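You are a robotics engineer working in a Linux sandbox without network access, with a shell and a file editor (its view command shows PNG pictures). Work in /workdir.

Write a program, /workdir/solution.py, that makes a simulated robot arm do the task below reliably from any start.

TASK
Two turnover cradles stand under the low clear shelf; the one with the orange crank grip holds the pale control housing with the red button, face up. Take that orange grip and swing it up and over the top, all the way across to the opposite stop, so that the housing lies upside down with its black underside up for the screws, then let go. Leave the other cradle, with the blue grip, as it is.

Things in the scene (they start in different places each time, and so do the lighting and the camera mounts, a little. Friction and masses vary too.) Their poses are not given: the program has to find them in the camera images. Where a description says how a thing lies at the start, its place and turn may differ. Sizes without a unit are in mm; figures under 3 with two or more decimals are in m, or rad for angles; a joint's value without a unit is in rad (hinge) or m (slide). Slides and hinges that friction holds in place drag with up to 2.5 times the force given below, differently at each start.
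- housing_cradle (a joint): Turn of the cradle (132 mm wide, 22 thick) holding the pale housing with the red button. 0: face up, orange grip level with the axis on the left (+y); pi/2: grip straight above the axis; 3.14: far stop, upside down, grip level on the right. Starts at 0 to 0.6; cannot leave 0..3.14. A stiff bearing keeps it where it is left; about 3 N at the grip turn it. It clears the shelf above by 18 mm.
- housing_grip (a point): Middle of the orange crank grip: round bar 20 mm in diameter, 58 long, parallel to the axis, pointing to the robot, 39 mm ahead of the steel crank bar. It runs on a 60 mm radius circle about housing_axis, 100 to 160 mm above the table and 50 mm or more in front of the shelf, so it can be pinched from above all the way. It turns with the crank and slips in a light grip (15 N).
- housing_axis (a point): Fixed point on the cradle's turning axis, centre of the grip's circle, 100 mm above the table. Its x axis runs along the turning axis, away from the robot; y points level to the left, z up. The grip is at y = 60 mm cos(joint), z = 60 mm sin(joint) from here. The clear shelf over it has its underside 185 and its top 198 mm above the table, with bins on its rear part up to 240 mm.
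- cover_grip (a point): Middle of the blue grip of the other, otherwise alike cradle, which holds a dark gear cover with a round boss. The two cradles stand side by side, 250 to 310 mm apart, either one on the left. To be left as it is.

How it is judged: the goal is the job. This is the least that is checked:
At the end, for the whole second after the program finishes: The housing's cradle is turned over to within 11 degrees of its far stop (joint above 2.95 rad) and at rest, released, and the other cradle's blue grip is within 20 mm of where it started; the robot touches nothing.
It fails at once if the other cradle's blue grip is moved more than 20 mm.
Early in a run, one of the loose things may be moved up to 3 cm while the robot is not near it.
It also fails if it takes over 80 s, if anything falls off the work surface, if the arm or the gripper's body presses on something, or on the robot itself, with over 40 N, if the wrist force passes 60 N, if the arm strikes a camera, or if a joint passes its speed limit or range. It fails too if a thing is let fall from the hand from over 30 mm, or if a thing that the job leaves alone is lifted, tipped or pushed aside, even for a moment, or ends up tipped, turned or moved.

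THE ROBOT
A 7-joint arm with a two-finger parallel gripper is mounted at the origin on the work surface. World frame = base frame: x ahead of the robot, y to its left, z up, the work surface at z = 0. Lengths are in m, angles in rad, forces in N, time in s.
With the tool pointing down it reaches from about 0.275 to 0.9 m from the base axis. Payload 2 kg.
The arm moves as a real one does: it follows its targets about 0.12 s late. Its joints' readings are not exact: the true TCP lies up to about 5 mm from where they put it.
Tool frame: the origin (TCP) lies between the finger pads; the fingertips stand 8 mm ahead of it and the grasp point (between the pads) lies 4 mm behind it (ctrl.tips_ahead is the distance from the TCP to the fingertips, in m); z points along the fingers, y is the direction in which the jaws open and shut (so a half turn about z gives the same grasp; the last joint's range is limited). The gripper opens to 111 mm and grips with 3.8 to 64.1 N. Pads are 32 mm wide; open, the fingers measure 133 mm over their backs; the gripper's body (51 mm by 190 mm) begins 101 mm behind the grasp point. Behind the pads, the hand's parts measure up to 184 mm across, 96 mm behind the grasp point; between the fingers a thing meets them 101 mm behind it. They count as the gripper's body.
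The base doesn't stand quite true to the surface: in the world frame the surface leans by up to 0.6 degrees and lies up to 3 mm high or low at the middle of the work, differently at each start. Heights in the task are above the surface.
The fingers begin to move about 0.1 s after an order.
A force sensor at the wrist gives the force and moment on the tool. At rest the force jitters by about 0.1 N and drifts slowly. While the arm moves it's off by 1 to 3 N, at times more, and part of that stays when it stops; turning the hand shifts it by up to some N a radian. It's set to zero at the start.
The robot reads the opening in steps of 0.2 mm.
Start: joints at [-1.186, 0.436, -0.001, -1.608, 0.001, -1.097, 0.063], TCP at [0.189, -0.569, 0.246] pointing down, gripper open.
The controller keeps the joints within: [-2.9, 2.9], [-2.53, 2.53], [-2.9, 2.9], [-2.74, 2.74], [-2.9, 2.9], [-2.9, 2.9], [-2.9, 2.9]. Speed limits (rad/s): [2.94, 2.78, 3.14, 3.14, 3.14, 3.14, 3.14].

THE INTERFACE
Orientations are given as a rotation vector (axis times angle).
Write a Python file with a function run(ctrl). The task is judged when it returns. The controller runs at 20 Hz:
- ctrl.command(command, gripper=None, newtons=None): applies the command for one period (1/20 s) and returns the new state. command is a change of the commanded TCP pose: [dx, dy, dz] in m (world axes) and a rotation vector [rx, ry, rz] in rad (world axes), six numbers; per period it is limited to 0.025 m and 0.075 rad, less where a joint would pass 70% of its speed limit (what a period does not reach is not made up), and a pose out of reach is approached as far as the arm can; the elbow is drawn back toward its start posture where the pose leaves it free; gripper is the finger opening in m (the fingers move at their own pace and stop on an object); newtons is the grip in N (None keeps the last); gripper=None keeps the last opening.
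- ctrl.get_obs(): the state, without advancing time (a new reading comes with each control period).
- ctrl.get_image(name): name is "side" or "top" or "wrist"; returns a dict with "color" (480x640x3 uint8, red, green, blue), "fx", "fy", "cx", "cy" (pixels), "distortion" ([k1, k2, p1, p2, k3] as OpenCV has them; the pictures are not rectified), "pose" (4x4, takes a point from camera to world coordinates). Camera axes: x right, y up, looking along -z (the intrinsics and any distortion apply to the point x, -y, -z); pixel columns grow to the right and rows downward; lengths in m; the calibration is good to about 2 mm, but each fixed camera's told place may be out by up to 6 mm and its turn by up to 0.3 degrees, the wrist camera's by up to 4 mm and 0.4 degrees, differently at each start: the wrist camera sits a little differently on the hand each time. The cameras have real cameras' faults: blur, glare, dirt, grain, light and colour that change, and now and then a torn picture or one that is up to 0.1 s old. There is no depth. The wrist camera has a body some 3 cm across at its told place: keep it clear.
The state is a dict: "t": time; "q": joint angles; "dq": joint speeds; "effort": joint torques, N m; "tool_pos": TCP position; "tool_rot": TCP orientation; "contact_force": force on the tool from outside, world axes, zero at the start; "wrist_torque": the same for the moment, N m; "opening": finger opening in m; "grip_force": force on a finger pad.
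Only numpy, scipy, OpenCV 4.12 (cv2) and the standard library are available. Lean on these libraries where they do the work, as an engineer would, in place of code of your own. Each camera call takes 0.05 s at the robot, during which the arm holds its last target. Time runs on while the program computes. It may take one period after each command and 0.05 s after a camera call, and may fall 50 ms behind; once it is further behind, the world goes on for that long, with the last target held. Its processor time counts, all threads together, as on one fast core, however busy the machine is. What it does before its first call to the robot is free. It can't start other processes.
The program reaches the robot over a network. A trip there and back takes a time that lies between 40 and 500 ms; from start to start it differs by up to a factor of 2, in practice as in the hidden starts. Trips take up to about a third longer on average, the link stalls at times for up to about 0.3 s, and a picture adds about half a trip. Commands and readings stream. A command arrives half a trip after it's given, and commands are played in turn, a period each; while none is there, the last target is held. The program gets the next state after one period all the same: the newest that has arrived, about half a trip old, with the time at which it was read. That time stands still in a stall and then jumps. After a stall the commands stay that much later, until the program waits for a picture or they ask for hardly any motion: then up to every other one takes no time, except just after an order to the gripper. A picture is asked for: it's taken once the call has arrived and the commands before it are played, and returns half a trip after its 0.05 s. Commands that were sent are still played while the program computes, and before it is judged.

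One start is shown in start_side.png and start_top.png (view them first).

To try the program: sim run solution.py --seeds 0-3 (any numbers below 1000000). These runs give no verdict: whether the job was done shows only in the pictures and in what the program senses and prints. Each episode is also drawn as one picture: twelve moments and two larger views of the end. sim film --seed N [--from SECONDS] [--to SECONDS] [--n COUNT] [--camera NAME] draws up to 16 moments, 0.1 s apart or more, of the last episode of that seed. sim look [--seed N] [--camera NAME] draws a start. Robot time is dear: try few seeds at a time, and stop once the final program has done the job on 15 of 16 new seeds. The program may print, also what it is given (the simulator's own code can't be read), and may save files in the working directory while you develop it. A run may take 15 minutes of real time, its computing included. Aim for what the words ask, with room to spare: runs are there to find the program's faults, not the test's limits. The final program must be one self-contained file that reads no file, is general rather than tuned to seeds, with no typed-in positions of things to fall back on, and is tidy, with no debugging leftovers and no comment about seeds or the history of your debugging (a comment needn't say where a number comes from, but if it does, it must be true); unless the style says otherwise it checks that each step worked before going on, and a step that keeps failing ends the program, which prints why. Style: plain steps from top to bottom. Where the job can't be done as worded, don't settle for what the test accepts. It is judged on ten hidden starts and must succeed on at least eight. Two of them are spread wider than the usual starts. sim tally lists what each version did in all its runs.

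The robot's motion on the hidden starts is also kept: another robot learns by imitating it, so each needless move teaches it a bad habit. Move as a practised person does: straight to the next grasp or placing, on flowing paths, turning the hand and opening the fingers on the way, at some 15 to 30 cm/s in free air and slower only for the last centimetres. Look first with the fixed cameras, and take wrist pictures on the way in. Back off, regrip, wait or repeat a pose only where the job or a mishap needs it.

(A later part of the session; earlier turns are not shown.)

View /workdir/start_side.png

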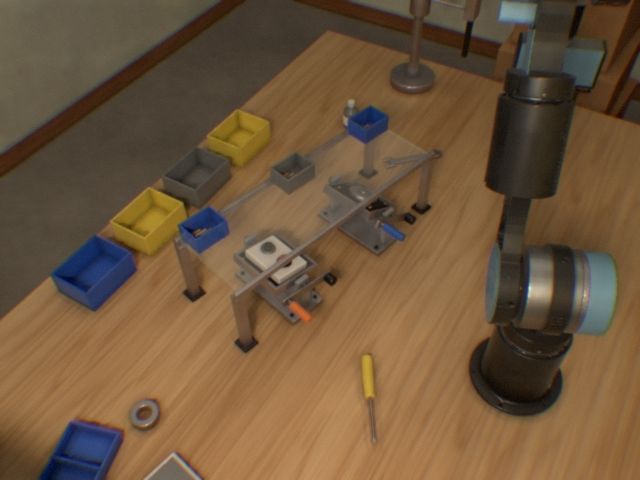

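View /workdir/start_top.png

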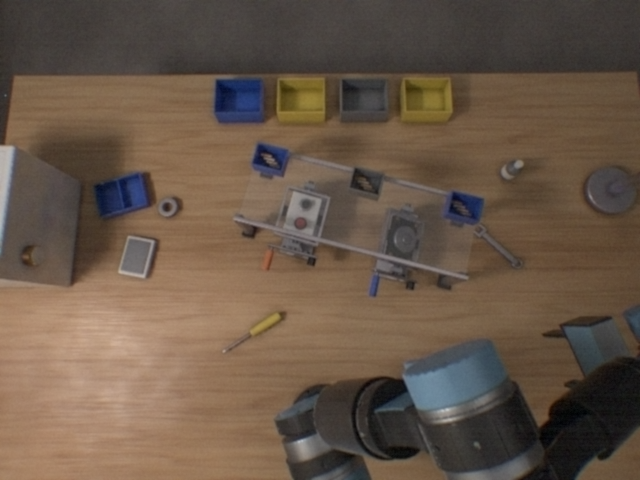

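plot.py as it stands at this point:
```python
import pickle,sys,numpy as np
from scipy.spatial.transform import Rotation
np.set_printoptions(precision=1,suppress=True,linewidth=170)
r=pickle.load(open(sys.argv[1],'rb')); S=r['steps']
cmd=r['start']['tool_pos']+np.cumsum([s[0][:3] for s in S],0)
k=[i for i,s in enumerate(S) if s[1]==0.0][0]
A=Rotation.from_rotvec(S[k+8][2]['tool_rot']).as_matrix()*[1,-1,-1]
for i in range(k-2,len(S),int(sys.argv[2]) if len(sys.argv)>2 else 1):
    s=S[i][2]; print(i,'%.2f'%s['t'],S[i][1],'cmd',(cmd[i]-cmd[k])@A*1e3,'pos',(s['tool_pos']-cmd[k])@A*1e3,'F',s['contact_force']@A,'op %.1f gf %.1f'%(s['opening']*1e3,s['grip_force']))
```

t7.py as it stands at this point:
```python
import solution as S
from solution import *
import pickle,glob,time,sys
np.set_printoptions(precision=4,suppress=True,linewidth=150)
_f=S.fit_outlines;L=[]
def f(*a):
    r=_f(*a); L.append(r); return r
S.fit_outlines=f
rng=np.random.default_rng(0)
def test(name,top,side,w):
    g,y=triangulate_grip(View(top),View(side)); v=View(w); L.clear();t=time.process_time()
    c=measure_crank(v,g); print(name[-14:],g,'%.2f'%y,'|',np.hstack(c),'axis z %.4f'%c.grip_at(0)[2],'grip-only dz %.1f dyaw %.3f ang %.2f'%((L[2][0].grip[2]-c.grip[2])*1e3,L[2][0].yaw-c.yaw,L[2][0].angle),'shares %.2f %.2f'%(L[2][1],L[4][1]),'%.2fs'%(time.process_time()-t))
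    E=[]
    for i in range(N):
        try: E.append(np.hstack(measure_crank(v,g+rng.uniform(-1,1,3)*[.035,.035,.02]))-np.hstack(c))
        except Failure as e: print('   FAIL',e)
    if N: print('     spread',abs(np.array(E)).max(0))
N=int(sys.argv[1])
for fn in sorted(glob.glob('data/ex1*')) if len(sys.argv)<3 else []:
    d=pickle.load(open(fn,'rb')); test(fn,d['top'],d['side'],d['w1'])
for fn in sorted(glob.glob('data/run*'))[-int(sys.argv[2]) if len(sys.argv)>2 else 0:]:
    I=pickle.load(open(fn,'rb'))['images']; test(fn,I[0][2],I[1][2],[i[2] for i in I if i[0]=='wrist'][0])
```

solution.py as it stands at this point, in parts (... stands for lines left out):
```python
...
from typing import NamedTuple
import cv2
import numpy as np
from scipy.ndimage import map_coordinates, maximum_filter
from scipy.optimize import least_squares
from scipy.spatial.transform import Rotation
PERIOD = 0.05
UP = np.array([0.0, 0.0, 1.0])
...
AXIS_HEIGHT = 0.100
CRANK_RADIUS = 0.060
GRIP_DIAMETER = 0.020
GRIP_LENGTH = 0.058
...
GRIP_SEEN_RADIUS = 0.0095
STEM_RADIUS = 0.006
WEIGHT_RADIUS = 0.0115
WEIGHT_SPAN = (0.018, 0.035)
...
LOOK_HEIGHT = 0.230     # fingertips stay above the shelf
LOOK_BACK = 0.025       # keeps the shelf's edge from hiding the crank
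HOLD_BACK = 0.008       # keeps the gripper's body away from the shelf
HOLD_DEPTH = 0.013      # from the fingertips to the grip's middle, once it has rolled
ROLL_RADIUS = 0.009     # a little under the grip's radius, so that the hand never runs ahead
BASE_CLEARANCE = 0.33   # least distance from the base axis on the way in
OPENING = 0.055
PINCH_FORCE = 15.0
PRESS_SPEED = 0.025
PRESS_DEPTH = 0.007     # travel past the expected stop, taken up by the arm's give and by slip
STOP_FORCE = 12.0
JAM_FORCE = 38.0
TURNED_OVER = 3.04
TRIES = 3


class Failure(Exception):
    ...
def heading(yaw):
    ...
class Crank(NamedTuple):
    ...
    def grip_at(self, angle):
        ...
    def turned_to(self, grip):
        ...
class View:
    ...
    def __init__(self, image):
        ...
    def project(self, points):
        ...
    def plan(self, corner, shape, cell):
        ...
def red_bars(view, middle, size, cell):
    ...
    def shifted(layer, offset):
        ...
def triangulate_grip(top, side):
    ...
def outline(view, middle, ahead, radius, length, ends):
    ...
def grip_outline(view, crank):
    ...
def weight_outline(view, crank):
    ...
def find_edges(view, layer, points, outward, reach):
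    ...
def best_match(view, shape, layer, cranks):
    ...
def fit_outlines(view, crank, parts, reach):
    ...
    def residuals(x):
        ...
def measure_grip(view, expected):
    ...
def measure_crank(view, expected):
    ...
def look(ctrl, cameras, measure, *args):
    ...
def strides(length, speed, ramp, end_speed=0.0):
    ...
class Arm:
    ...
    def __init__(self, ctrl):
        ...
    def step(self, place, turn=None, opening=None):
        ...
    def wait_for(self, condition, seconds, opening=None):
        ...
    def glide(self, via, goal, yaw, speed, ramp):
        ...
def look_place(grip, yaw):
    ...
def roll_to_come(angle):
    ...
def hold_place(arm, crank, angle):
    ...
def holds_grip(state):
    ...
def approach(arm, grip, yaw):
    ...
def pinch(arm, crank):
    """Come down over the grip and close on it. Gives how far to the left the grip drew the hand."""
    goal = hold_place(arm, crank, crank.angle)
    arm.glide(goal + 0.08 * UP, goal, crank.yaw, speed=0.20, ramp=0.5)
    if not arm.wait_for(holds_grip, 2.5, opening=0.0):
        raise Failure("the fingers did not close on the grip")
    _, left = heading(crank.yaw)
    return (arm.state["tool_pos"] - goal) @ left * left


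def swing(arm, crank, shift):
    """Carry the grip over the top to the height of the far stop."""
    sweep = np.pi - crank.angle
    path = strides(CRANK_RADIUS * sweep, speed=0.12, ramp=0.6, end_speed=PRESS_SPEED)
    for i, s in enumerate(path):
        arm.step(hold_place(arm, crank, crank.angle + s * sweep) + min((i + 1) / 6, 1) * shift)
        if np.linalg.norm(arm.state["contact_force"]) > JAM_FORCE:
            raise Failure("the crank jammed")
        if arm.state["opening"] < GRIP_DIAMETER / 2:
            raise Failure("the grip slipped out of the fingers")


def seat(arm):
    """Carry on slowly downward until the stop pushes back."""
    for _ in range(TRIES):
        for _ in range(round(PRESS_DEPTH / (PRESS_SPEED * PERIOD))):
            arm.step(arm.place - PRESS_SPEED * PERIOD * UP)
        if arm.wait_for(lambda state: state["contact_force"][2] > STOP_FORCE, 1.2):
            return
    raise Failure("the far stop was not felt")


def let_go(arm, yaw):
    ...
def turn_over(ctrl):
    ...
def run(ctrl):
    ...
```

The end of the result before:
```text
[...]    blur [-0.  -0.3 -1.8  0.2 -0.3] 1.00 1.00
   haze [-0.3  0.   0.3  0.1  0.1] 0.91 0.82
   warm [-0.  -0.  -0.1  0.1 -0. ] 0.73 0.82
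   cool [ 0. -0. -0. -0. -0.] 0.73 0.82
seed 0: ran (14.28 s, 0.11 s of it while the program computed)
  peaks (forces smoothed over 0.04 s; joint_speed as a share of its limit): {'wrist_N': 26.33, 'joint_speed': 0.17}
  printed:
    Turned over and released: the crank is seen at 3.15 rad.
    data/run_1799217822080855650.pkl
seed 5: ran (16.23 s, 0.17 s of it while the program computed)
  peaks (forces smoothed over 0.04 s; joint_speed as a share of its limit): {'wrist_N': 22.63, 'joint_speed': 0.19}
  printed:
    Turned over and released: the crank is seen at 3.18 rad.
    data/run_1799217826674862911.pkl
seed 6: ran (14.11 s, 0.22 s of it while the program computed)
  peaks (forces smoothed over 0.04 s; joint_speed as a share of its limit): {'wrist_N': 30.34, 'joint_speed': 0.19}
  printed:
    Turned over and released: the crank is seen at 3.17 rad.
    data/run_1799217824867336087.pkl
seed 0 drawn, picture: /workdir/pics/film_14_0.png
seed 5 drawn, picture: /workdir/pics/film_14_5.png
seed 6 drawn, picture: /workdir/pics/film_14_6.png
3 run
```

```bash
cd /workdir; for f in $(ls data/run*|tail -3); do echo $f; python3 plot.py $f 2 | grep -v "op 5[0-9]"; done; python3 t7.py 0 3
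```

View /workdir/pics/film_14_5.png

```text
data/run_1799217822080855650.pkl
94 7.02 0.0 cmd [0. 0. 0.] pos [-0.2 -0.6  0.8] F [-1.1 -0.3 -0.1] op 30.4 gf 0.0
96 7.12 None cmd [-0.   0.2  0. ] pos [0.  0.9 1.2] F [-3.2  5.2 -4.8] op 19.1 gf 15.1
98 7.22 None cmd [-0.   0.4  0.9] pos [-0.   0.9  1.4] F [-2.4  6.  -5.8] op 19.1 gf 15.2
100 7.33 None cmd [-0.   0.6  4.2] pos [0.  0.9 1.3] F [-2.8  6.2 -3.2] op 19.1 gf 15.1
102 7.43 None cmd [-0.   0.1 10.7] pos [-0.   0.9  1.3] F [-2.8  6.  -3.6] op 19.1 gf 15.1
104 7.53 None cmd [-0.1 -1.9 20.1] pos [-0.   0.9  1.3] F [-2.8  6.  -3.7] op 19.1 gf 15.1
106 7.62 None cmd [-0.1 -5.9 31.4] pos [-0.   0.9  1.3] F [-2.8  6.1 -3.4] op 19.1 gf 15.1
108 7.71 None cmd [ -0.2 -12.1  42.5] pos [-0.   0.9  1.3] F [-2.6  5.4 -4.3] op 19.1 gf 15.1
110 7.83 None cmd [ -0.2 -19.9  52.4] pos [-0.   0.9  1.8] F [-1.1  4.2 -8. ] op 19.1 gf 15.6
112 7.92 None cmd [ -0.2 -29.1  60.5] pos [-0.1  0.8  3.1] F [-0.1  4.8 -9.6] op 19.1 gf 15.6
114 7.99 None cmd [ -0.2 -39.3  66.2] pos [-0.1  0.6  6.3] F [-0.1  3.6 -9.7] op 19.3 gf 15.4
116 8.12 None cmd [ -0.2 -50.3  69.2] pos [-0.1 -1.3 17.8] F [-0.4  2.7 -8.4] op 19.7 gf 15.0
118 8.21 None cmd [ -0.2 -61.5  69.8] pos [-0.1 -4.2 27.5] F [-0.9  1.1 -8.7] op 19.7 gf 15.0
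120 8.32 None cmd [ -0.2 -72.7  68.2] pos [ -0.  -10.9  41.2] F [ 0.2 -1.1 -9.8] op 19.7 gf 15.0
122 8.43 None cmd [ -0.2 -83.4  64.7] pos [  0.  -18.4  51.5] F [ -0.1   0.7 -10.2] op 19.7 gf 15.0
124 8.53 None cmd [ -0.1 -93.2  59.1] pos [  0.1 -27.7  60.4] F [-0.8  4.8 -8.2] op 19.7 gf 15.0
126 8.63 None cmd [  -0.1 -101.9   51.9] pos [  0.2 -36.8  66.5] F [-2.6  9.2  1.5] op 19.9 gf 15.0
128 8.71 None cmd [  -0.1 -109.    43.1] pos [  0.2 -43.8  69.9] F [-5.9 14.4 14.9] op 19.9 gf 15.0
130 8.82 None cmd [  -0.  -114.1   33.8] pos [  0.7 -56.   72.2] F [-4.6 10.8  9.4] op 19.7 gf 15.0
132 8.93 None cmd [   0.  -117.    25.3] pos [  1.1 -69.9  71.9] F [-3.3  8.1  8.4] op 19.7 gf 15.0
134 9.03 None cmd [   0.1 -118.4   18.6] pos [  1.3 -80.3  69.1] F [-1.7  7.2  7.6] op 19.9 gf 15.0
136 9.13 None cmd [   0.1 -118.9   14. ] pos [  1.5 -91.4  63.6] F [-2.2  7.1  7. ] op 19.9 gf 15.0
138 9.22 None cmd [   0.1 -119.1   11. ] pos [  1.8 -99.8  57.4] F [-2.5  6.7  6. ] op 19.9 gf 15.0
140 9.32 None cmd [   0.1 -119.1    8.6] pos [   2.  -106.9   49.7] F [-1.6  7.2  6.2] op 19.9 gf 15.0
142 9.43 None cmd [   0.1 -119.1    6.1] pos [   2.1 -113.2   39.7] F [-1.4  7.5  7.2] op 19.9 gf 15.0
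144 9.52 None cmd [   0.1 -119.1    3.6] pos [   2.2 -116.5   31.3] F [-1.   7.8  6.5] op 19.9 gf 15.0
146 9.60 None cmd [   0.1 -119.1    2.3] pos [   2.3 -118.2   24.8] F [-0.   7.3  8. ] op 19.9 gf 15.0
148 9.67 None cmd [   0.1 -119.1    2.3] pos [   2.3 -119.    20.7] F [-0.7  6.5  7.9] op 19.9 gf 15.0
150 9.83 None cmd [   0.1 -119.1    2.3] pos [   2.3 -119.8   14.4] F [-0.7  7.5  8.3] op 19.9 gf 15.0
152 9.91 None cmd [   0.1 -119.1    2.3] pos [   2.3 -119.9   12.6] F [-1.1  8.   8.5] op 19.9 gf 15.0
154 10.02 None cmd [   0.1 -119.1    2.3] pos [   2.4 -120.    10.1] F [-1.7  7.9  8.5] op 19.9 gf 15.0
156 10.12 None cmd [   0.1 -119.1    2.3] pos [   2.4 -120.     7.7] F [-0.8  8.2  8.9] op 19.9 gf 15.0
158 10.23 0.055 cmd [   0.1 -119.1    2.3] pos [   2.4 -120.     5.9] F [-1.9  9.9 24.6] op 19.9 gf 15.0
160 10.33 0.055 cmd [   0.1 -119.1    2.3] pos [   2.4 -120.     5.9] F [-1.4  9.6 22.4] op 19.9 gf 15.0
162 10.43 0.055 cmd [   0.1 -119.1    2.3] pos [   2.4 -120.     5.9] F [-0.9  8.9 18.9] op 19.9 gf 15.0
164 10.51 0.055 cmd [   0.1 -119.1    2.3] pos [   2.4 -120.     5.9] F [-0.9  9.2 18.7] op 19.9 gf 15.0
166 10.62 0.055 cmd [   0.1 -119.1    2.3] pos [   2.4 -120.     5.9] F [-1.7  9.4 20.2] op 19.9 gf 15.0
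168 10.72 0.055 cmd [   0.1 -119.1    2.3] pos [   2.4 -120.     5.9] F [-1.8  9.1 20. ] op 19.9 gf 15.0
170 10.80 0.055 cmd [   0.1 -119.1    2.3] pos [   2.4 -120.1    5.9] F [-0.4  6.1  5.4] op 20.3 gf 2.6
172 10.93 0.055 cmd [   0.1 -119.1    2.4] pos [   1.8 -121.6    5.1] F [-0.7 -0.4 -0.2] op 46.0 gf 0.0
data/run_1799217824867336087.pkl
100 7.37 0.0 cmd [0. 0. 0.] pos [-0.4 -0.3  0.4] F [-0.8 -0.1  0.5] op 34.8 gf 0.0
102 7.51 None cmd [0.  0.1 0. ] pos [-0.2  1.7  1.1] F [-1.7  8.  -3. ] op 19.7 gf 15.0
104 7.62 None cmd [-0.  -0.3  0.8] pos [-0.2  1.6  1.3] F [-2.1  6.7 -3.8] op 19.7 gf 15.0
106 7.70 None cmd [-0.  -1.8  3.6] pos [-0.2  1.6  1.2] F [-2.6  6.9 -2. ] op 19.7 gf 15.0
108 7.82 None cmd [-0.1 -5.2  8.8] pos [-0.2  1.6  1.2] F [-3.1  6.8 -1.2] op 19.7 gf 15.0
110 7.89 None cmd [ -0.1 -11.3  16. ] pos [-0.2  1.6  1.2] F [-3.2  7.  -1.4] op 19.7 gf 15.0
112 8.01 None cmd [ -0.2 -19.9  23.5] pos [-0.2  1.6  1.2] F [-3.   6.7 -1.4] op 19.7 gf 15.0
114 8.12 None cmd [ -0.3 -30.1  29.2] pos [-0.2  1.6  1.3] F [-2.2  6.2 -4.4] op 19.7 gf 15.0
116 8.20 None cmd [ -0.3 -41.1  32.2] pos [-0.2  1.4  1.7] F [-1.8  5.7 -4.6] op 19.7 gf 15.0
118 8.30 None cmd [ -0.4 -52.4  32.9] pos [-0.2  0.4  3.2] F [-1.3  7.1 -4.9] op 19.7 gf 15.0
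120 8.41 None cmd [ -0.4 -63.6  31.4] pos [-0.1 -2.7  8. ] F [-0.3  5.4 -6.6] op 19.7 gf 15.0
122 8.49 None cmd [ -0.4 -74.3  27.8] pos [-0.1 -7.3 13.7] F [ 0.5  4.9 -7.1] op 19.7 gf 15.0
124 8.62 None cmd [ -0.5 -84.1  22.3] pos [ -0.  -17.8  23.6] F [-0.5  5.8 -5.5] op 19.7 gf 15.0
126 8.71 None cmd [ -0.4 -92.8  15. ] pos [  0.  -26.9  29.5] F [-2.   8.9  1.9] op 19.7 gf 15.0
128 8.82 None cmd [ -0.4 -99.9   6.3] pos [  0.1 -38.7  34. ] F [-4.9 12.1 11.5] op 19.7 gf 15.0
130 8.91 None cmd [  -0.4 -105.    -3.1] pos [  0.4 -48.5  35.1] F [-4.   9.7  9.6] op 19.7 gf 15.0
132 8.97 None cmd [  -0.4 -108.   -11.6] pos [  0.5 -56.4  35. ] F [-2.3  9.   8.6] op 19.7 gf 15.0
134 9.12 None cmd [  -0.3 -109.4  -18.3] pos [  0.8 -72.3  30.8] F [-1.7  7.6  7.2] op 19.7 gf 15.0
136 9.22 None cmd [  -0.3 -109.9  -22.9] pos [  0.9 -82.5  25.4] F [-2.5  6.   7.2] op 19.7 gf 15.0
138 9.30 None cmd [  -0.3 -110.   -25.9] pos [  1.1 -90.   19.5] F [-1.9  6.4  7.1] op 19.7 gf 15.0
140 9.43 None cmd [  -0.3 -110.   -28.3] pos [  1.2 -98.9   9. ] F [-1.4  6.4  6.8] op 19.7 gf 15.0
142 9.51 None cmd [  -0.3 -110.   -30.8] pos [   1.3 -103.1    1.6] F [-1.9  6.9  6.8] op 19.7 gf 15.0
144 9.62 None cmd [  -0.3 -110.   -33.3] pos [   1.4 -106.7   -8. ] F [-1.2  7.3  7.9] op 19.7 gf 15.0
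146 9.67 None cmd [  -0.3 -110.   -34.6] pos [   1.4 -107.6  -11.8] F [-0.7  7.6  7.6] op 19.7 gf 15.0
148 9.81 None cmd [  -0.3 -110.   -34.6] pos [   1.4 -108.6  -19.8] F [-0.8 10.1  9.5] op 19.7 gf 15.0
150 9.93 None cmd [  -0.3 -110.   -34.6] pos [   1.4 -108.8  -23.4] F [-1.5 11.   8.7] op 19.7 gf 15.0
152 10.00 0.055 cmd [  -0.3 -110.   -34.6] pos [   1.5 -108.8  -24.8] F [-3.3 13.2 26.9] op 19.7 gf 15.0
154 10.12 0.055 cmd [  -0.3 -110.   -34.6] pos [   1.8 -108.8  -26.8] F [-4.5 13.1 27.7] op 19.7 gf 15.0
156 10.21 0.055 cmd [  -0.3 -110.   -34.6] pos [   2.1 -108.7  -29. ] F [-4.  12.6 27.8] op 19.7 gf 15.0
158 10.31 0.055 cmd [  -0.3 -110.   -34.6] pos [   2.3 -108.7  -30.8] F [-2.9 12.6 27.6] op 19.7 gf 15.0
160 10.41 0.055 cmd [  -0.3 -110.   -34.6] pos [   2.3 -108.7  -31.2] F [-2.2 12.8 27.4] op 19.7 gf 15.0
162 10.52 0.055 cmd [  -0.3 -110.   -34.6] pos [   2.3 -108.7  -31.1] F [-1.2 12.3 22.9] op 19.7 gf 15.0
164 10.62 0.055 cmd [  -0.3 -110.   -34.6] pos [   2.1 -109.5  -31.4] F [0.3 0.7 1.1] op 26.1 gf 0.0
166 10.72 0.055 cmd [  -0.3 -110.   -33.8] pos [   1.1 -111.1  -32.2] F [-0.9 -0.5  0.4] op 48.6 gf 0.0
data/run_1799217826674862911.pkl
115 7.88 0.0 cmd [0. 0. 0.] pos [-0.4 -0.5 -0.3] F [-0.  -0.7 -0.1] op 43.2 gf 0.0
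117 7.97 0.0 cmd [0. 0. 0.] pos [0.1 1.2 0.6] F [ 2.5  1.  -0.7] op 19.3 gf 17.0
119 8.07 None cmd [-0.   0.3  0.2] pos [0.1 1.  0.8] F [ 1.   2.4 -6.3] op 19.3 gf 15.3
121 8.17 None cmd [-0.  -0.3  1.9] pos [0.1 1.  0.9] F [-0.7  2.6 -3.8] op 19.3 gf 15.1
123 8.27 None cmd [-0.  -2.4  5.8] pos [0.1 0.9 0.8] F [-1.8  2.5 -0.1] op 19.3 gf 14.9
125 8.38 None cmd [-0.  -7.2 12.1] pos [0.1 0.9 0.8] F [-2.5  3.1  2.9] op 19.3 gf 14.7
127 8.48 None cmd [ -0.1 -14.7  19.6] pos [0.1 0.9 0.7] F [-3.2  3.2  5.2] op 19.3 gf 14.6
129 8.58 None cmd [ -0.1 -24.3  26.2] pos [0.1 0.9 0.7] F [-2.9  3.3  5.4] op 19.3 gf 14.6
131 8.68 None cmd [ -0.1 -34.9  30.5] pos [0.1 0.9 0.8] F [-1.1  4.4 -1.6] op 19.3 gf 15.0
133 8.75 None cmd [ -0.1 -46.1  32. ] pos [0.1 0.7 1.1] F [ 0.7  6.6 -6. ] op 19.3 gf 15.2
135 8.86 None cmd [ -0.1 -57.3  31.5] pos [ 0.  -0.9  3.7] F [ 0.7  7.5 -5.3] op 19.5 gf 15.1
137 8.97 None cmd [ -0.1 -68.2  28.9] pos [ 0.1 -6.3 11.1] F [ 1.5  5.3 -5.7] op 19.7 gf 15.0
139 9.07 None cmd [ -0.1 -78.5  24.2] pos [  0.3 -13.   18.3] F [ 1.4  5.4 -5.4] op 19.7 gf 15.0
141 9.18 None cmd [ -0.1 -87.7  17.8] pos [  0.5 -22.8  26. ] F [-0.1  7.2 -2.2] op 19.9 gf 15.0
143 9.26 None cmd [ -0.1 -95.5   9.7] pos [  0.6 -30.4  30.2] F [-2.1 10.   4.5] op 19.9 gf 15.0
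145 9.35 None cmd [  -0.  -101.6    0.5] pos [  0.9 -39.   33.1] F [-2.7 11.7 10.2] op 19.9 gf 15.0
147 9.47 None cmd [  -0.  -105.6   -8.6] pos [  1.4 -53.6  32.7] F [-1.7  8.3  8.2] op 19.7 gf 15.0
149 9.57 None cmd [   0.  -107.6  -16.3] pos [  1.7 -65.5  29.6] F [-0.6  7.3  6.7] op 19.9 gf 15.0
151 9.68 None cmd [   0.  -108.4  -21.9] pos [  1.9 -76.1  24.6] F [0.2 7.1 6.4] op 19.9 gf 15.0
153 9.78 None cmd [   0.  -108.7  -25.6] pos [  2.1 -85.9  18.1] F [0.6 6.1 6.1] op 19.9 gf 15.0
155 9.85 None cmd [   0.1 -108.7  -28.1] pos [  2.2 -91.1  12.8] F [-0.1  6.6  6.4] op 19.9 gf 15.0
157 9.97 None cmd [   0.1 -108.7  -30.6] pos [  2.3 -98.8   1.3] F [0.5 6.5 6.4] op 19.7 gf 15.0
159 10.07 None cmd [   0.1 -108.7  -33.1] pos [   2.4 -103.1   -7.8] F [1.1 4.8 6.5] op 19.5 gf 14.8
161 10.18 None cmd [   0.1 -108.7  -35.6] pos [   2.5 -105.8  -16.1] F [1.  5.7 6.4] op 19.1 gf 14.5
163 10.28 None cmd [   0.1 -108.7  -35.6] pos [   2.5 -107.1  -21.5] F [0.8 3.7 6.5] op 19.1 gf 14.9
165 10.37 None cmd [   0.1 -108.7  -35.6] pos [   2.5 -107.6  -24.5] F [0.9 3.3 7.3] op 19.1 gf 15.0
167 10.43 None cmd [   0.1 -108.7  -35.6] pos [   2.5 -107.9  -26.2] F [0.6 3.2 7.3] op 19.1 gf 15.0
169 10.57 None cmd [   0.1 -108.7  -35.6] pos [   2.5 -108.2  -29.5] F [1.  1.7 7.4] op 19.1 gf 15.0
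171 10.68 None cmd [   0.1 -108.7  -35.6] pos [   2.5 -108.4  -32. ] F [1.  1.3 7.8] op 19.1 gf 15.0
173 10.77 None cmd [   0.1 -108.7  -35.6] pos [   2.5 -108.5  -33.9] F [1.9 1.6 7.6] op 19.1 gf 15.0
175 10.88 None cmd [   0.1 -108.7  -35.6] pos [   2.5 -108.6  -34.6] F [2.7 2.5 7.7] op 18.9 gf 15.0
177 10.97 None cmd [   0.1 -108.7  -35.6] pos [   2.5 -108.5  -34.6] F [4.  2.6 3.3] op 18.9 gf 15.0
179 11.07 None cmd [   0.1 -108.7  -35.6] pos [   2.5 -108.5  -34.6] F [4.6 2.  5.7] op 19.1 gf 15.0
181 11.18 None cmd [   0.1 -108.7  -35.6] pos [   2.5 -108.6  -34.6] F [4.4 1.7 6.1] op 19.1 gf 15.0
183 11.25 None cmd [   0.1 -108.7  -35.6] pos [   2.5 -108.5  -34.6] F [4.  1.6 6.4] op 19.1 gf 15.0
185 11.38 None cmd [   0.1 -108.7  -35.6] pos [   2.5 -108.6  -34.6] F [3.9 1.5 6.7] op 19.1 gf 15.0
187 11.46 None cmd [   0.1 -108.7  -38.1] pos [   2.5 -108.6  -34.6] F [3.6 1.4 6.9] op 19.1 gf 15.0
189 11.57 None cmd [   0.1 -108.7  -40.6] pos [   2.5 -108.6  -34.6] F [3.8 1.4 6.8] op 19.1 gf 15.0
191 11.63 None cmd [   0.1 -108.7  -43.1] pos [   2.5 -108.6  -34.6] F [3.8 1.7 6.8] op 19.1 gf 15.0
193 11.75 None cmd [   0.1 -108.7  -43.1] pos [   2.5 -108.6  -34.6] F [3.5 1.2 6.9] op 19.1 gf 15.0
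195 11.88 None cmd [   0.1 -108.7  -43.1] pos [   2.5 -108.6  -34.6] F [3.9 1.2 6.9] op 19.1 gf 15.0
197 11.98 None cmd [   0.1 -108.7  -43.1] pos [   2.5 -108.6  -35.1] F [3.7 1.4 8.2] op 19.1 gf 15.0
199 12.05 None cmd [   0.1 -108.7  -43.1] pos [   2.5 -108.6  -36.2] F [2.9 0.7 8.1] op 19.1 gf 15.0
201 12.15 None cmd [   0.1 -108.7  -43.1] pos [   2.5 -108.6  -38.7] F [ 0.   0.2 23. ] op 19.1 gf 15.0
203 12.28 0.055 cmd [   0.1 -108.7  -43.1] pos [   2.5 -108.6  -40.9] F [ 0.4  0.5 22.5] op 19.1 gf 15.0
205 12.38 0.055 cmd [   0.1 -108.7  -43.1] pos [   2.5 -108.6  -41.2] F [ 0.4  0.8 22.5] op 19.1 gf 15.0
207 12.48 0.055 cmd [   0.1 -108.7  -43.1] pos [   2.5 -108.6  -41.1] F [ 1.5  1.1 18.7] op 19.1 gf 15.0
209 12.58 0.055 cmd [   0.1 -108.7  -43.1] pos [   2.5 -108.6  -41.2] F [ 1.2  1.  19.7] op 19.1 gf 15.0
211 12.68 0.055 cmd [   0.1 -108.7  -43.1] pos [   2.5 -108.6  -41.2] F [ 1.   1.  20.3] op 19.1 gf 15.0
213 12.75 0.055 cmd [   0.1 -108.7  -43.1] pos [   2.5 -108.6  -41.2] F [ 0.8  0.8 20.4] op 19.1 gf 15.0
215 12.88 0.055 cmd [   0.1 -108.7  -43. ] pos [   0.1 -109.8  -42.9] F [-0.1 -0.6 -0. ] op 45.4 gf 0.0
2080855650.pkl [ 0.4394 -0.0591  0.097 ] -0.22 | [ 0.4411 -0.0627  0.1033 -0.1959  0.0116] axis z 0.1026 grip-only dz 0.1 dyaw 0.001 ang 0.06 shares 0.73 0.73 0.18s
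4867336087.pkl [0.422  0.0981 0.1356] 0.22 | [0.4246 0.095  0.1342 0.1582 0.573 ] axis z 0.1017 grip-only dz 0.1 dyaw 0.000 ang 0.61 shares 1.00 0.91 0.22s
6674862911.pkl [0.4636 0.3291 0.1284] -0.17 | [ 0.4725  0.3254  0.1311 -0.1577  0.5836] axis z 0.0981 grip-only dz -0.0 dyaw 0.002 ang 0.55 shares 1.00 1.00 0.16s
```

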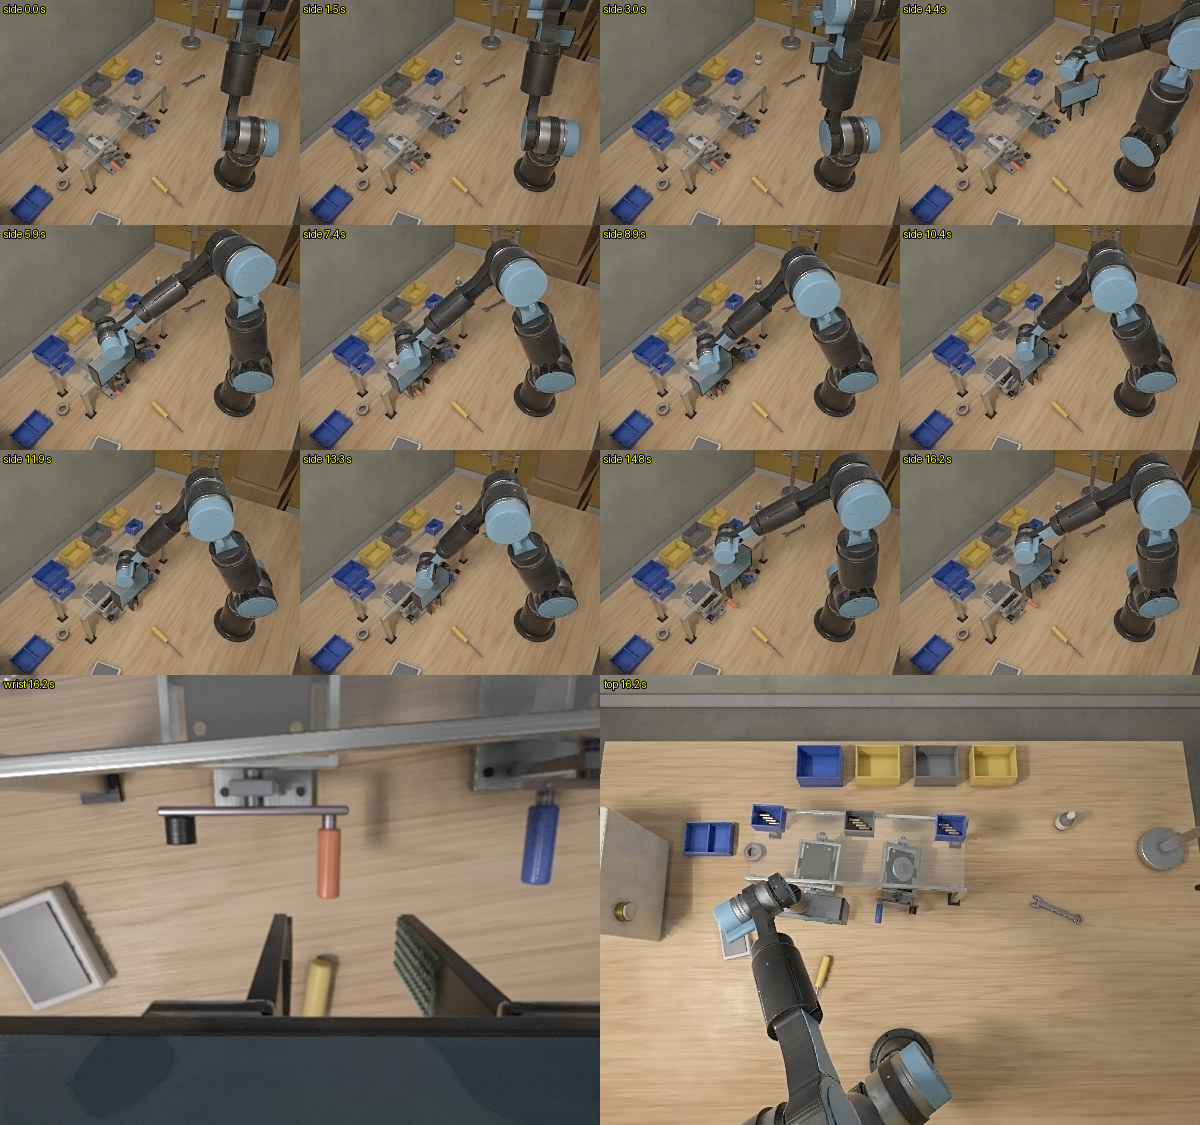

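```bash
cd /workdir; python3 - <<'E'
s=open('solution.py').read()
s=s.replace("PRESS_DEPTH = 0.007 ","PRESS_DEPTH = 0.010 ").replace("STOP_FORCE = 12.0","STOP_FORCE = 14.0").replace("STOP_FORCE, 1.2)","STOP_FORCE, 1.4)")
s=s.replace("PRESS_SPEED = 0.025\n","LEAN = 0.001            # keeps the pushing pad loaded, so that it draws the grip down to the stop\nPRESS_SPEED = 0.025\n")
s=s.replace('''    sweep = np.pi - crank.angle
''','''    _, left = heading(crank.yaw)
    sweep = np.pi - crank.angle
''')
s=s.replace('''        arm.step(hold_place(arm, crank, crank.angle + s * sweep) + min((i + 1) / 6, 1) * shift)
''','''        aside = min((i + 1) / 6, 1) * shift - s * LEAN
        arm.step(hold_place(arm, crank, crank.angle + s * sweep) + aside * left)
''').replace("- goal) @ left * left","- goal) @ left")
open('solution.py','w').write(s)
E
cat > t10.py <<'E'
from solution import *
import pickle,glob
F=sorted(glob.glob('data/ex1*'))
for i,px in((0,[(0,188),(640,48)]),(1,[(0,128),(640,112)]),(2,[(0,67),(640,106)]),(3,[(0,90),(640,75)])):
    d=pickle.load(open(F[i],'rb'));v=View(d['w1']);c=measure_crank(v,d['g']);a,l=heading(c.yaw)
    n=cv2.undistortPoints(np.array(px,float)[:,None],v.matrix,v.distortion)[:,0];r=np.c_[n,[1,1]]@v.axes.T
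    P=v.origin+r*((0.198-v.origin[2])/r[:,2])[:,None];u=(P[1]-P[0]);u/=np.linalg.norm(u);nn=np.cross(UP,u)
    print('rel yaw',np.degrees(np.arcsin(u@a)),[[round(1e3*(P[0]-(c.grip_at(t)+(0.0255-HOLD_BACK)*a+s*.095*l))@nn) for s in(1,-1)] for t in(0,np.pi)],[round(1e3*(P[0]-c.grip_at(t))@nn) for t in (0,np.pi)])
E
python3 t10.py; cat solution.py wrap.py > ex3.py; sim run ex3.py --seeds 5,7,8,9,10,11
```

```text
rel yaw 3.2140124891558632 [[35, 45], [41, 52]] [57, 64]
rel yaw 4.255120472380769 [[39, 53], [48, 62]] [64, 72]
rel yaw -2.03292410576285 [[53, 47], [49, 42]] [67, 63]
rel yaw 1.5201790047220658 [[43, 48], [46, 51]] [63, 66]
seed 5: ran (16.36 s, 0.17 s of it while the program computed)
  peaks (forces smoothed over 0.04 s; joint_speed as a share of its limit): {'wrist_N': 22.95, 'joint_speed': 0.19}
  printed:
    Turned over and released: the crank is seen at 3.18 rad.
    data/run_1799217887378916556.pkl
seed 7: ran (14.14 s, 0.29 s of it while the program computed)
  peaks (forces smoothed over 0.04 s; joint_speed as a share of its limit): {'wrist_N': 30.13, 'joint_speed': 0.16}
  printed:
    Turned over and released: the crank is seen at 3.18 rad.
    data/run_1799217886721400375.pkl
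seed 8: ran (15.05 s, 0.29 s of it while the program computed)
  peaks (forces smoothed over 0.04 s; joint_speed as a share of its limit): {'wrist_N': 23.82, 'joint_speed': 0.2}
  printed:
    Turned over and released: the crank is seen at 3.18 rad.
    data/run_1799217891689648339.pkl
seed 9: ran (12.82 s, 0.22 s of it while the program computed)
  peaks (forces smoothed over 0.04 s; joint_speed as a share of its limit): {'wrist_N': 30.32, 'joint_speed': 0.18}
  printed:
    Turned over and released: the crank is seen at 3.16 rad.
    data/run_1799217888832089070.pkl
seed 10: ran (12.17 s, 0.07 s of it while the program computed)
  peaks (forces smoothed over 0.04 s; joint_speed as a share of its limit): {'wrist_N': 25.47, 'joint_speed': 0.18}
  printed:
    Turned over and released: the crank is seen at 3.18 rad.
    data/run_1799217905253785943.pkl
seed 11: ran (16.11 s, 0.17 s of it while the program computed)
  peaks (forces smoothed over 0.04 s; joint_speed as a share of its limit): {'wrist_N': 18.43, 'joint_speed': 0.19}
  printed:
    Turned over and released: the crank is seen at 3.18 rad.
    data/run_1799217909546898130.pkl
seed 5 drawn, picture: /workdir/pics/film_20_5.png
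seed 7 drawn, picture: /workdir/pics/film_20_7.png
seed 8 drawn, picture: /workdir/pics/film_20_8.png
seed 9 drawn, picture: /workdir/pics/film_20_9.png
seed 10 drawn, picture: /workdir/pics/film_20_10.png
seed 11 drawn, picture: /workdir/pics/film_20_11.png
6 run
```

```bash
cd /workdir; cat > summ.py <<'E'
import pickle,sys,glob,numpy as np
from scipy.spatial.transform import Rotation
np.set_printoptions(precision=1,suppress=True,linewidth=170)
for f in sorted(glob.glob('data/run*'))[-int(sys.argv[1]):]:
    r=pickle.load(open(f,'rb')); S=r['steps']
    k=[i for i,s in enumerate(S) if s[1]==0.0][0]
    A=Rotation.from_rotvec(S[k+8][2]['tool_rot']).as_matrix()*[1,-1,-1]
    press=[i for i,s in enumerate(S) if i>k and s[1] is None and abs(s[0][2]+0.00125)<1e-9 and abs(s[0][1])<1e-9]
    F=np.array([s[2]['contact_force']@A for s in S]);P=np.array([s[2]['tool_pos'] for s in S]);op=np.array([s[2]['opening'] for s in S])
    cmd=r['start']['tool_pos']+np.cumsum([s[0][:3] for s in S],0)
    zend=cmd[press[0]-1,2]
    hit=[i for i in range(press[0],len(S)) if F[i,2]>14 and P[i,2]<zend+.015]
    h=hit[0] if hit else press[-1]
    print(f[-14:],'presses',len(press)//8,'imgs',len(r['images']),'pre-grasp F %.1f'%np.linalg.norm(F[:k+5],axis=1).max(),'swing F %.1f'%np.linalg.norm(F[k:h-2],axis=1).max(),'maxop %.1f'%(1e3*op[k+22:h].max()),'before stop',F[h-4],'stop at %.1f mm'%(1e3*(zend-P[h-1,2])),'op %.1f'%(op[h-2]*1e3),'stopF',F[h:,2].max().round(1))
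E
python3 summ.py 6; python3 t7.py 0 6; python3 plot.py data/run_1799217887378916556.pkl 3 | grep -v "op 5[0-9]"
```

```text
6721400375.pkl presses 1 imgs 4 pre-grasp F 2.0 swing F 14.7 maxop 19.9 before stop [0.1 6.5 4.2] stop at -14.2 mm op 19.9 stopF 24.6
7378916556.pkl presses 2 imgs 4 pre-grasp F 2.8 swing F 15.7 maxop 19.9 before stop [2.1 4.  6.3] stop at 9.0 mm op 18.9 stopF 23.3
8832089070.pkl presses 1 imgs 4 pre-grasp F 2.0 swing F 32.8 maxop 19.7 before stop [-0.6  7.   5.7] stop at -10.9 mm op 19.7 stopF 27.1
1689648339.pkl presses 1 imgs 4 pre-grasp F 3.2 swing F 22.0 maxop 19.9 before stop [1.  5.1 8.4] stop at 5.1 mm op 19.9 stopF 23.5
5253785943.pkl presses 1 imgs 4 pre-grasp F 1.7 swing F 16.4 maxop 19.9 before stop [-0.7  8.2  7.1] stop at 1.0 mm op 19.9 stopF 24.0
9546898130.pkl presses 1 imgs 4 pre-grasp F 2.5 swing F 14.0 maxop 19.7 before stop [1.8 2.5 6.3] stop at 6.9 mm op 19.3 stopF 19.6
6721400375.pkl [ 0.4573 -0.1536  0.1095] 0.00 | [ 0.4602 -0.1522  0.1158  0.0472  0.2595] axis z 0.1004 grip-only dz 0.2 dyaw 0.004 ang 0.27 shares 1.00 1.00 0.15s
7378916556.pkl [0.4636 0.3291 0.1284] -0.17 | [ 0.4725  0.3254  0.1311 -0.1577  0.5836] axis z 0.0981 grip-only dz -0.0 dyaw 0.002 ang 0.55 shares 1.00 1.00 0.15s
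8832089070.pkl [0.4566 0.1168 0.1057] -0.04 | [ 0.4533  0.1111  0.1275 -0.1196  0.4832] axis z 0.0997 grip-only dz 0.1 dyaw 0.001 ang 2.66 shares 1.00 1.00 0.16s
1689648339.pkl [0.3965 0.2495 0.1101] 0.44 | [0.399  0.2532 0.1047 0.3974 0.0882] axis z 0.0994 grip-only dz 0.0 dyaw -0.000 ang 0.08 shares 1.00 0.91 0.14s
5253785943.pkl [ 0.3988 -0.1473  0.1133] -0.44 | [ 0.4013 -0.1469  0.1232 -0.3982  0.4432] axis z 0.0975 grip-only dz 0.3 dyaw 0.006 ang 0.40 shares 1.00 1.00 0.15s
9546898130.pkl [0.4264 0.2954 0.111 ] -0.31 | [ 0.4313  0.2915  0.1022 -0.3309  0.1412] axis z 0.0938 grip-only dz -0.3 dyaw -0.003 ang 0.03 shares 1.00 1.00 0.15s
116 7.92 0.0 cmd [0. 0. 0.] pos [-0.1 -0.3  0.1] F [ 0.  -0.6 -0.2] op 30.4 gf 0.0
119 8.07 None cmd [-0.   0.3  0.2] pos [0.1 1.  0.8] F [ 1.   2.4 -6.3] op 19.3 gf 15.3
122 8.22 None cmd [-0.  -1.1  3.5] pos [0.1 1.  0.8] F [-1.5  2.3 -1.2] op 19.3 gf 15.0
125 8.38 None cmd [-0.  -7.3 12.1] pos [0.1 0.9 0.8] F [-2.5  3.1  2.9] op 19.3 gf 14.7
128 8.53 None cmd [ -0.1 -19.4  23.1] pos [0.1 0.9 0.7] F [-3.4  3.5  5.6] op 19.3 gf 14.5
131 8.68 None cmd [ -0.1 -35.2  30.5] pos [0.1 0.9 0.8] F [-1.2  4.4 -1.6] op 19.3 gf 15.0
134 8.82 None cmd [ -0.1 -52.1  32. ] pos [ 0.  -0.1  2.5] F [ 0.6  7.5 -5.3] op 19.5 gf 15.1
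137 8.97 None cmd [ -0.1 -68.7  28.9] pos [ 0.1 -6.3 11.2] F [ 1.4  5.4 -5.5] op 19.7 gf 15.0
140 9.12 None cmd [ -0.1 -83.9  21.2] pos [  0.4 -18.2  22.7] F [ 0.4  7.1 -3.7] op 19.7 gf 15.0
143 9.26 None cmd [ -0.1 -96.3   9.7] pos [  0.7 -30.6  30.3] F [-2.3 10.2  5. ] op 19.9 gf 15.0
146 9.40 None cmd [  -0.  -104.7   -4.2] pos [  1.1 -44.9  33.6] F [-2.1 10.5  8.7] op 19.7 gf 15.0
149 9.57 None cmd [   0.  -108.5  -16.3] pos [  1.7 -66.   29.6] F [-0.5  7.3  6.7] op 19.9 gf 15.0
152 9.72 None cmd [   0.  -109.6  -24. ] pos [  2.  -81.5  21.8] F [0.7 7.3 5.8] op 19.9 gf 15.0
155 9.85 None cmd [   0.1 -109.7  -28.1] pos [  2.2 -91.8  12.8] F [-0.1  6.6  6.5] op 19.9 gf 15.0
158 10.03 None cmd [   0.1 -109.7  -31.9] pos [   2.4 -101.8   -3.3] F [0.1 6.7 6.5] op 19.7 gf 15.0
161 10.18 None cmd [   0.1 -109.7  -35.6] pos [   2.5 -106.2  -16.1] F [0.6 7.1 6.5] op 19.5 gf 14.7
164 10.33 None cmd [   0.1 -109.7  -38.1] pos [   2.5 -107.6  -23.4] F [0.5 5.7 6.7] op 19.1 gf 14.6
167 10.43 None cmd [   0.1 -109.7  -38.1] pos [   2.5 -108.   -26.2] F [0.1 5.2 6.8] op 19.1 gf 14.8
170 10.62 None cmd [   0.1 -109.7  -38.1] pos [   2.5 -108.4  -30.7] F [0.4 4.  7.4] op 19.1 gf 15.0
173 10.77 None cmd [   0.1 -109.7  -38.1] pos [   2.5 -108.6  -34.2] F [0.6 3.5 8.1] op 18.9 gf 15.0
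176 10.93 None cmd [   0.1 -109.7  -38.1] pos [   2.5 -108.6  -37. ] F [1.2 4.  8. ] op 18.9 gf 15.0
179 11.07 None cmd [   0.1 -109.7  -38.1] pos [   2.5 -108.6  -37. ] F [3.  4.6 3.5] op 18.9 gf 15.0
182 11.23 None cmd [   0.1 -109.7  -38.1] pos [   2.5 -108.6  -37. ] F [2.4 4.3 4.9] op 18.9 gf 15.0
185 11.38 None cmd [   0.1 -109.7  -38.1] pos [   2.5 -108.6  -37. ] F [2.1 4.2 5.2] op 18.9 gf 15.0
188 11.53 None cmd [   0.1 -109.7  -38.1] pos [   2.5 -108.6  -37.1] F [2.  3.9 6.1] op 18.9 gf 15.0
191 11.63 None cmd [   0.1 -109.7  -38.1] pos [   2.5 -108.6  -37.1] F [2.3 4.4 6. ] op 18.9 gf 15.0
194 11.83 None cmd [   0.1 -109.7  -41.9] pos [   2.5 -108.6  -37.1] F [2.1 4.3 6.1] op 18.9 gf 15.0
197 11.98 None cmd [   0.1 -109.7  -45.6] pos [   2.5 -108.6  -37.1] F [2.1 3.9 6.2] op 18.9 gf 15.0
200 12.10 None cmd [   0.1 -109.7  -48.1] pos [   2.5 -108.6  -37.1] F [2.1 4.  6.2] op 18.9 gf 15.0
203 12.28 None cmd [   0.1 -109.7  -48.1] pos [   2.5 -108.6  -37.4] F [ 0.4  3.9 18.5] op 18.9 gf 15.0
206 12.43 0.055 cmd [   0.1 -109.7  -48.1] pos [   2.7 -108.6  -39.7] F [-2.   2.3 22.8] op 18.9 gf 15.0
209 12.58 0.055 cmd [   0.1 -109.7  -48.1] pos [   3.  -108.6  -43.6] F [-1.5  2.2 22.9] op 19.1 gf 15.0
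212 12.72 0.055 cmd [   0.1 -109.7  -48.1] pos [   3.1 -108.6  -45.9] F [-0.4  2.8 22.9] op 18.9 gf 15.0
215 12.88 0.055 cmd [   0.1 -109.7  -48.1] pos [   2.4 -109.1  -46.3] F [-0.8 -1.3 -0.8] op 22.3 gf 0.0
```

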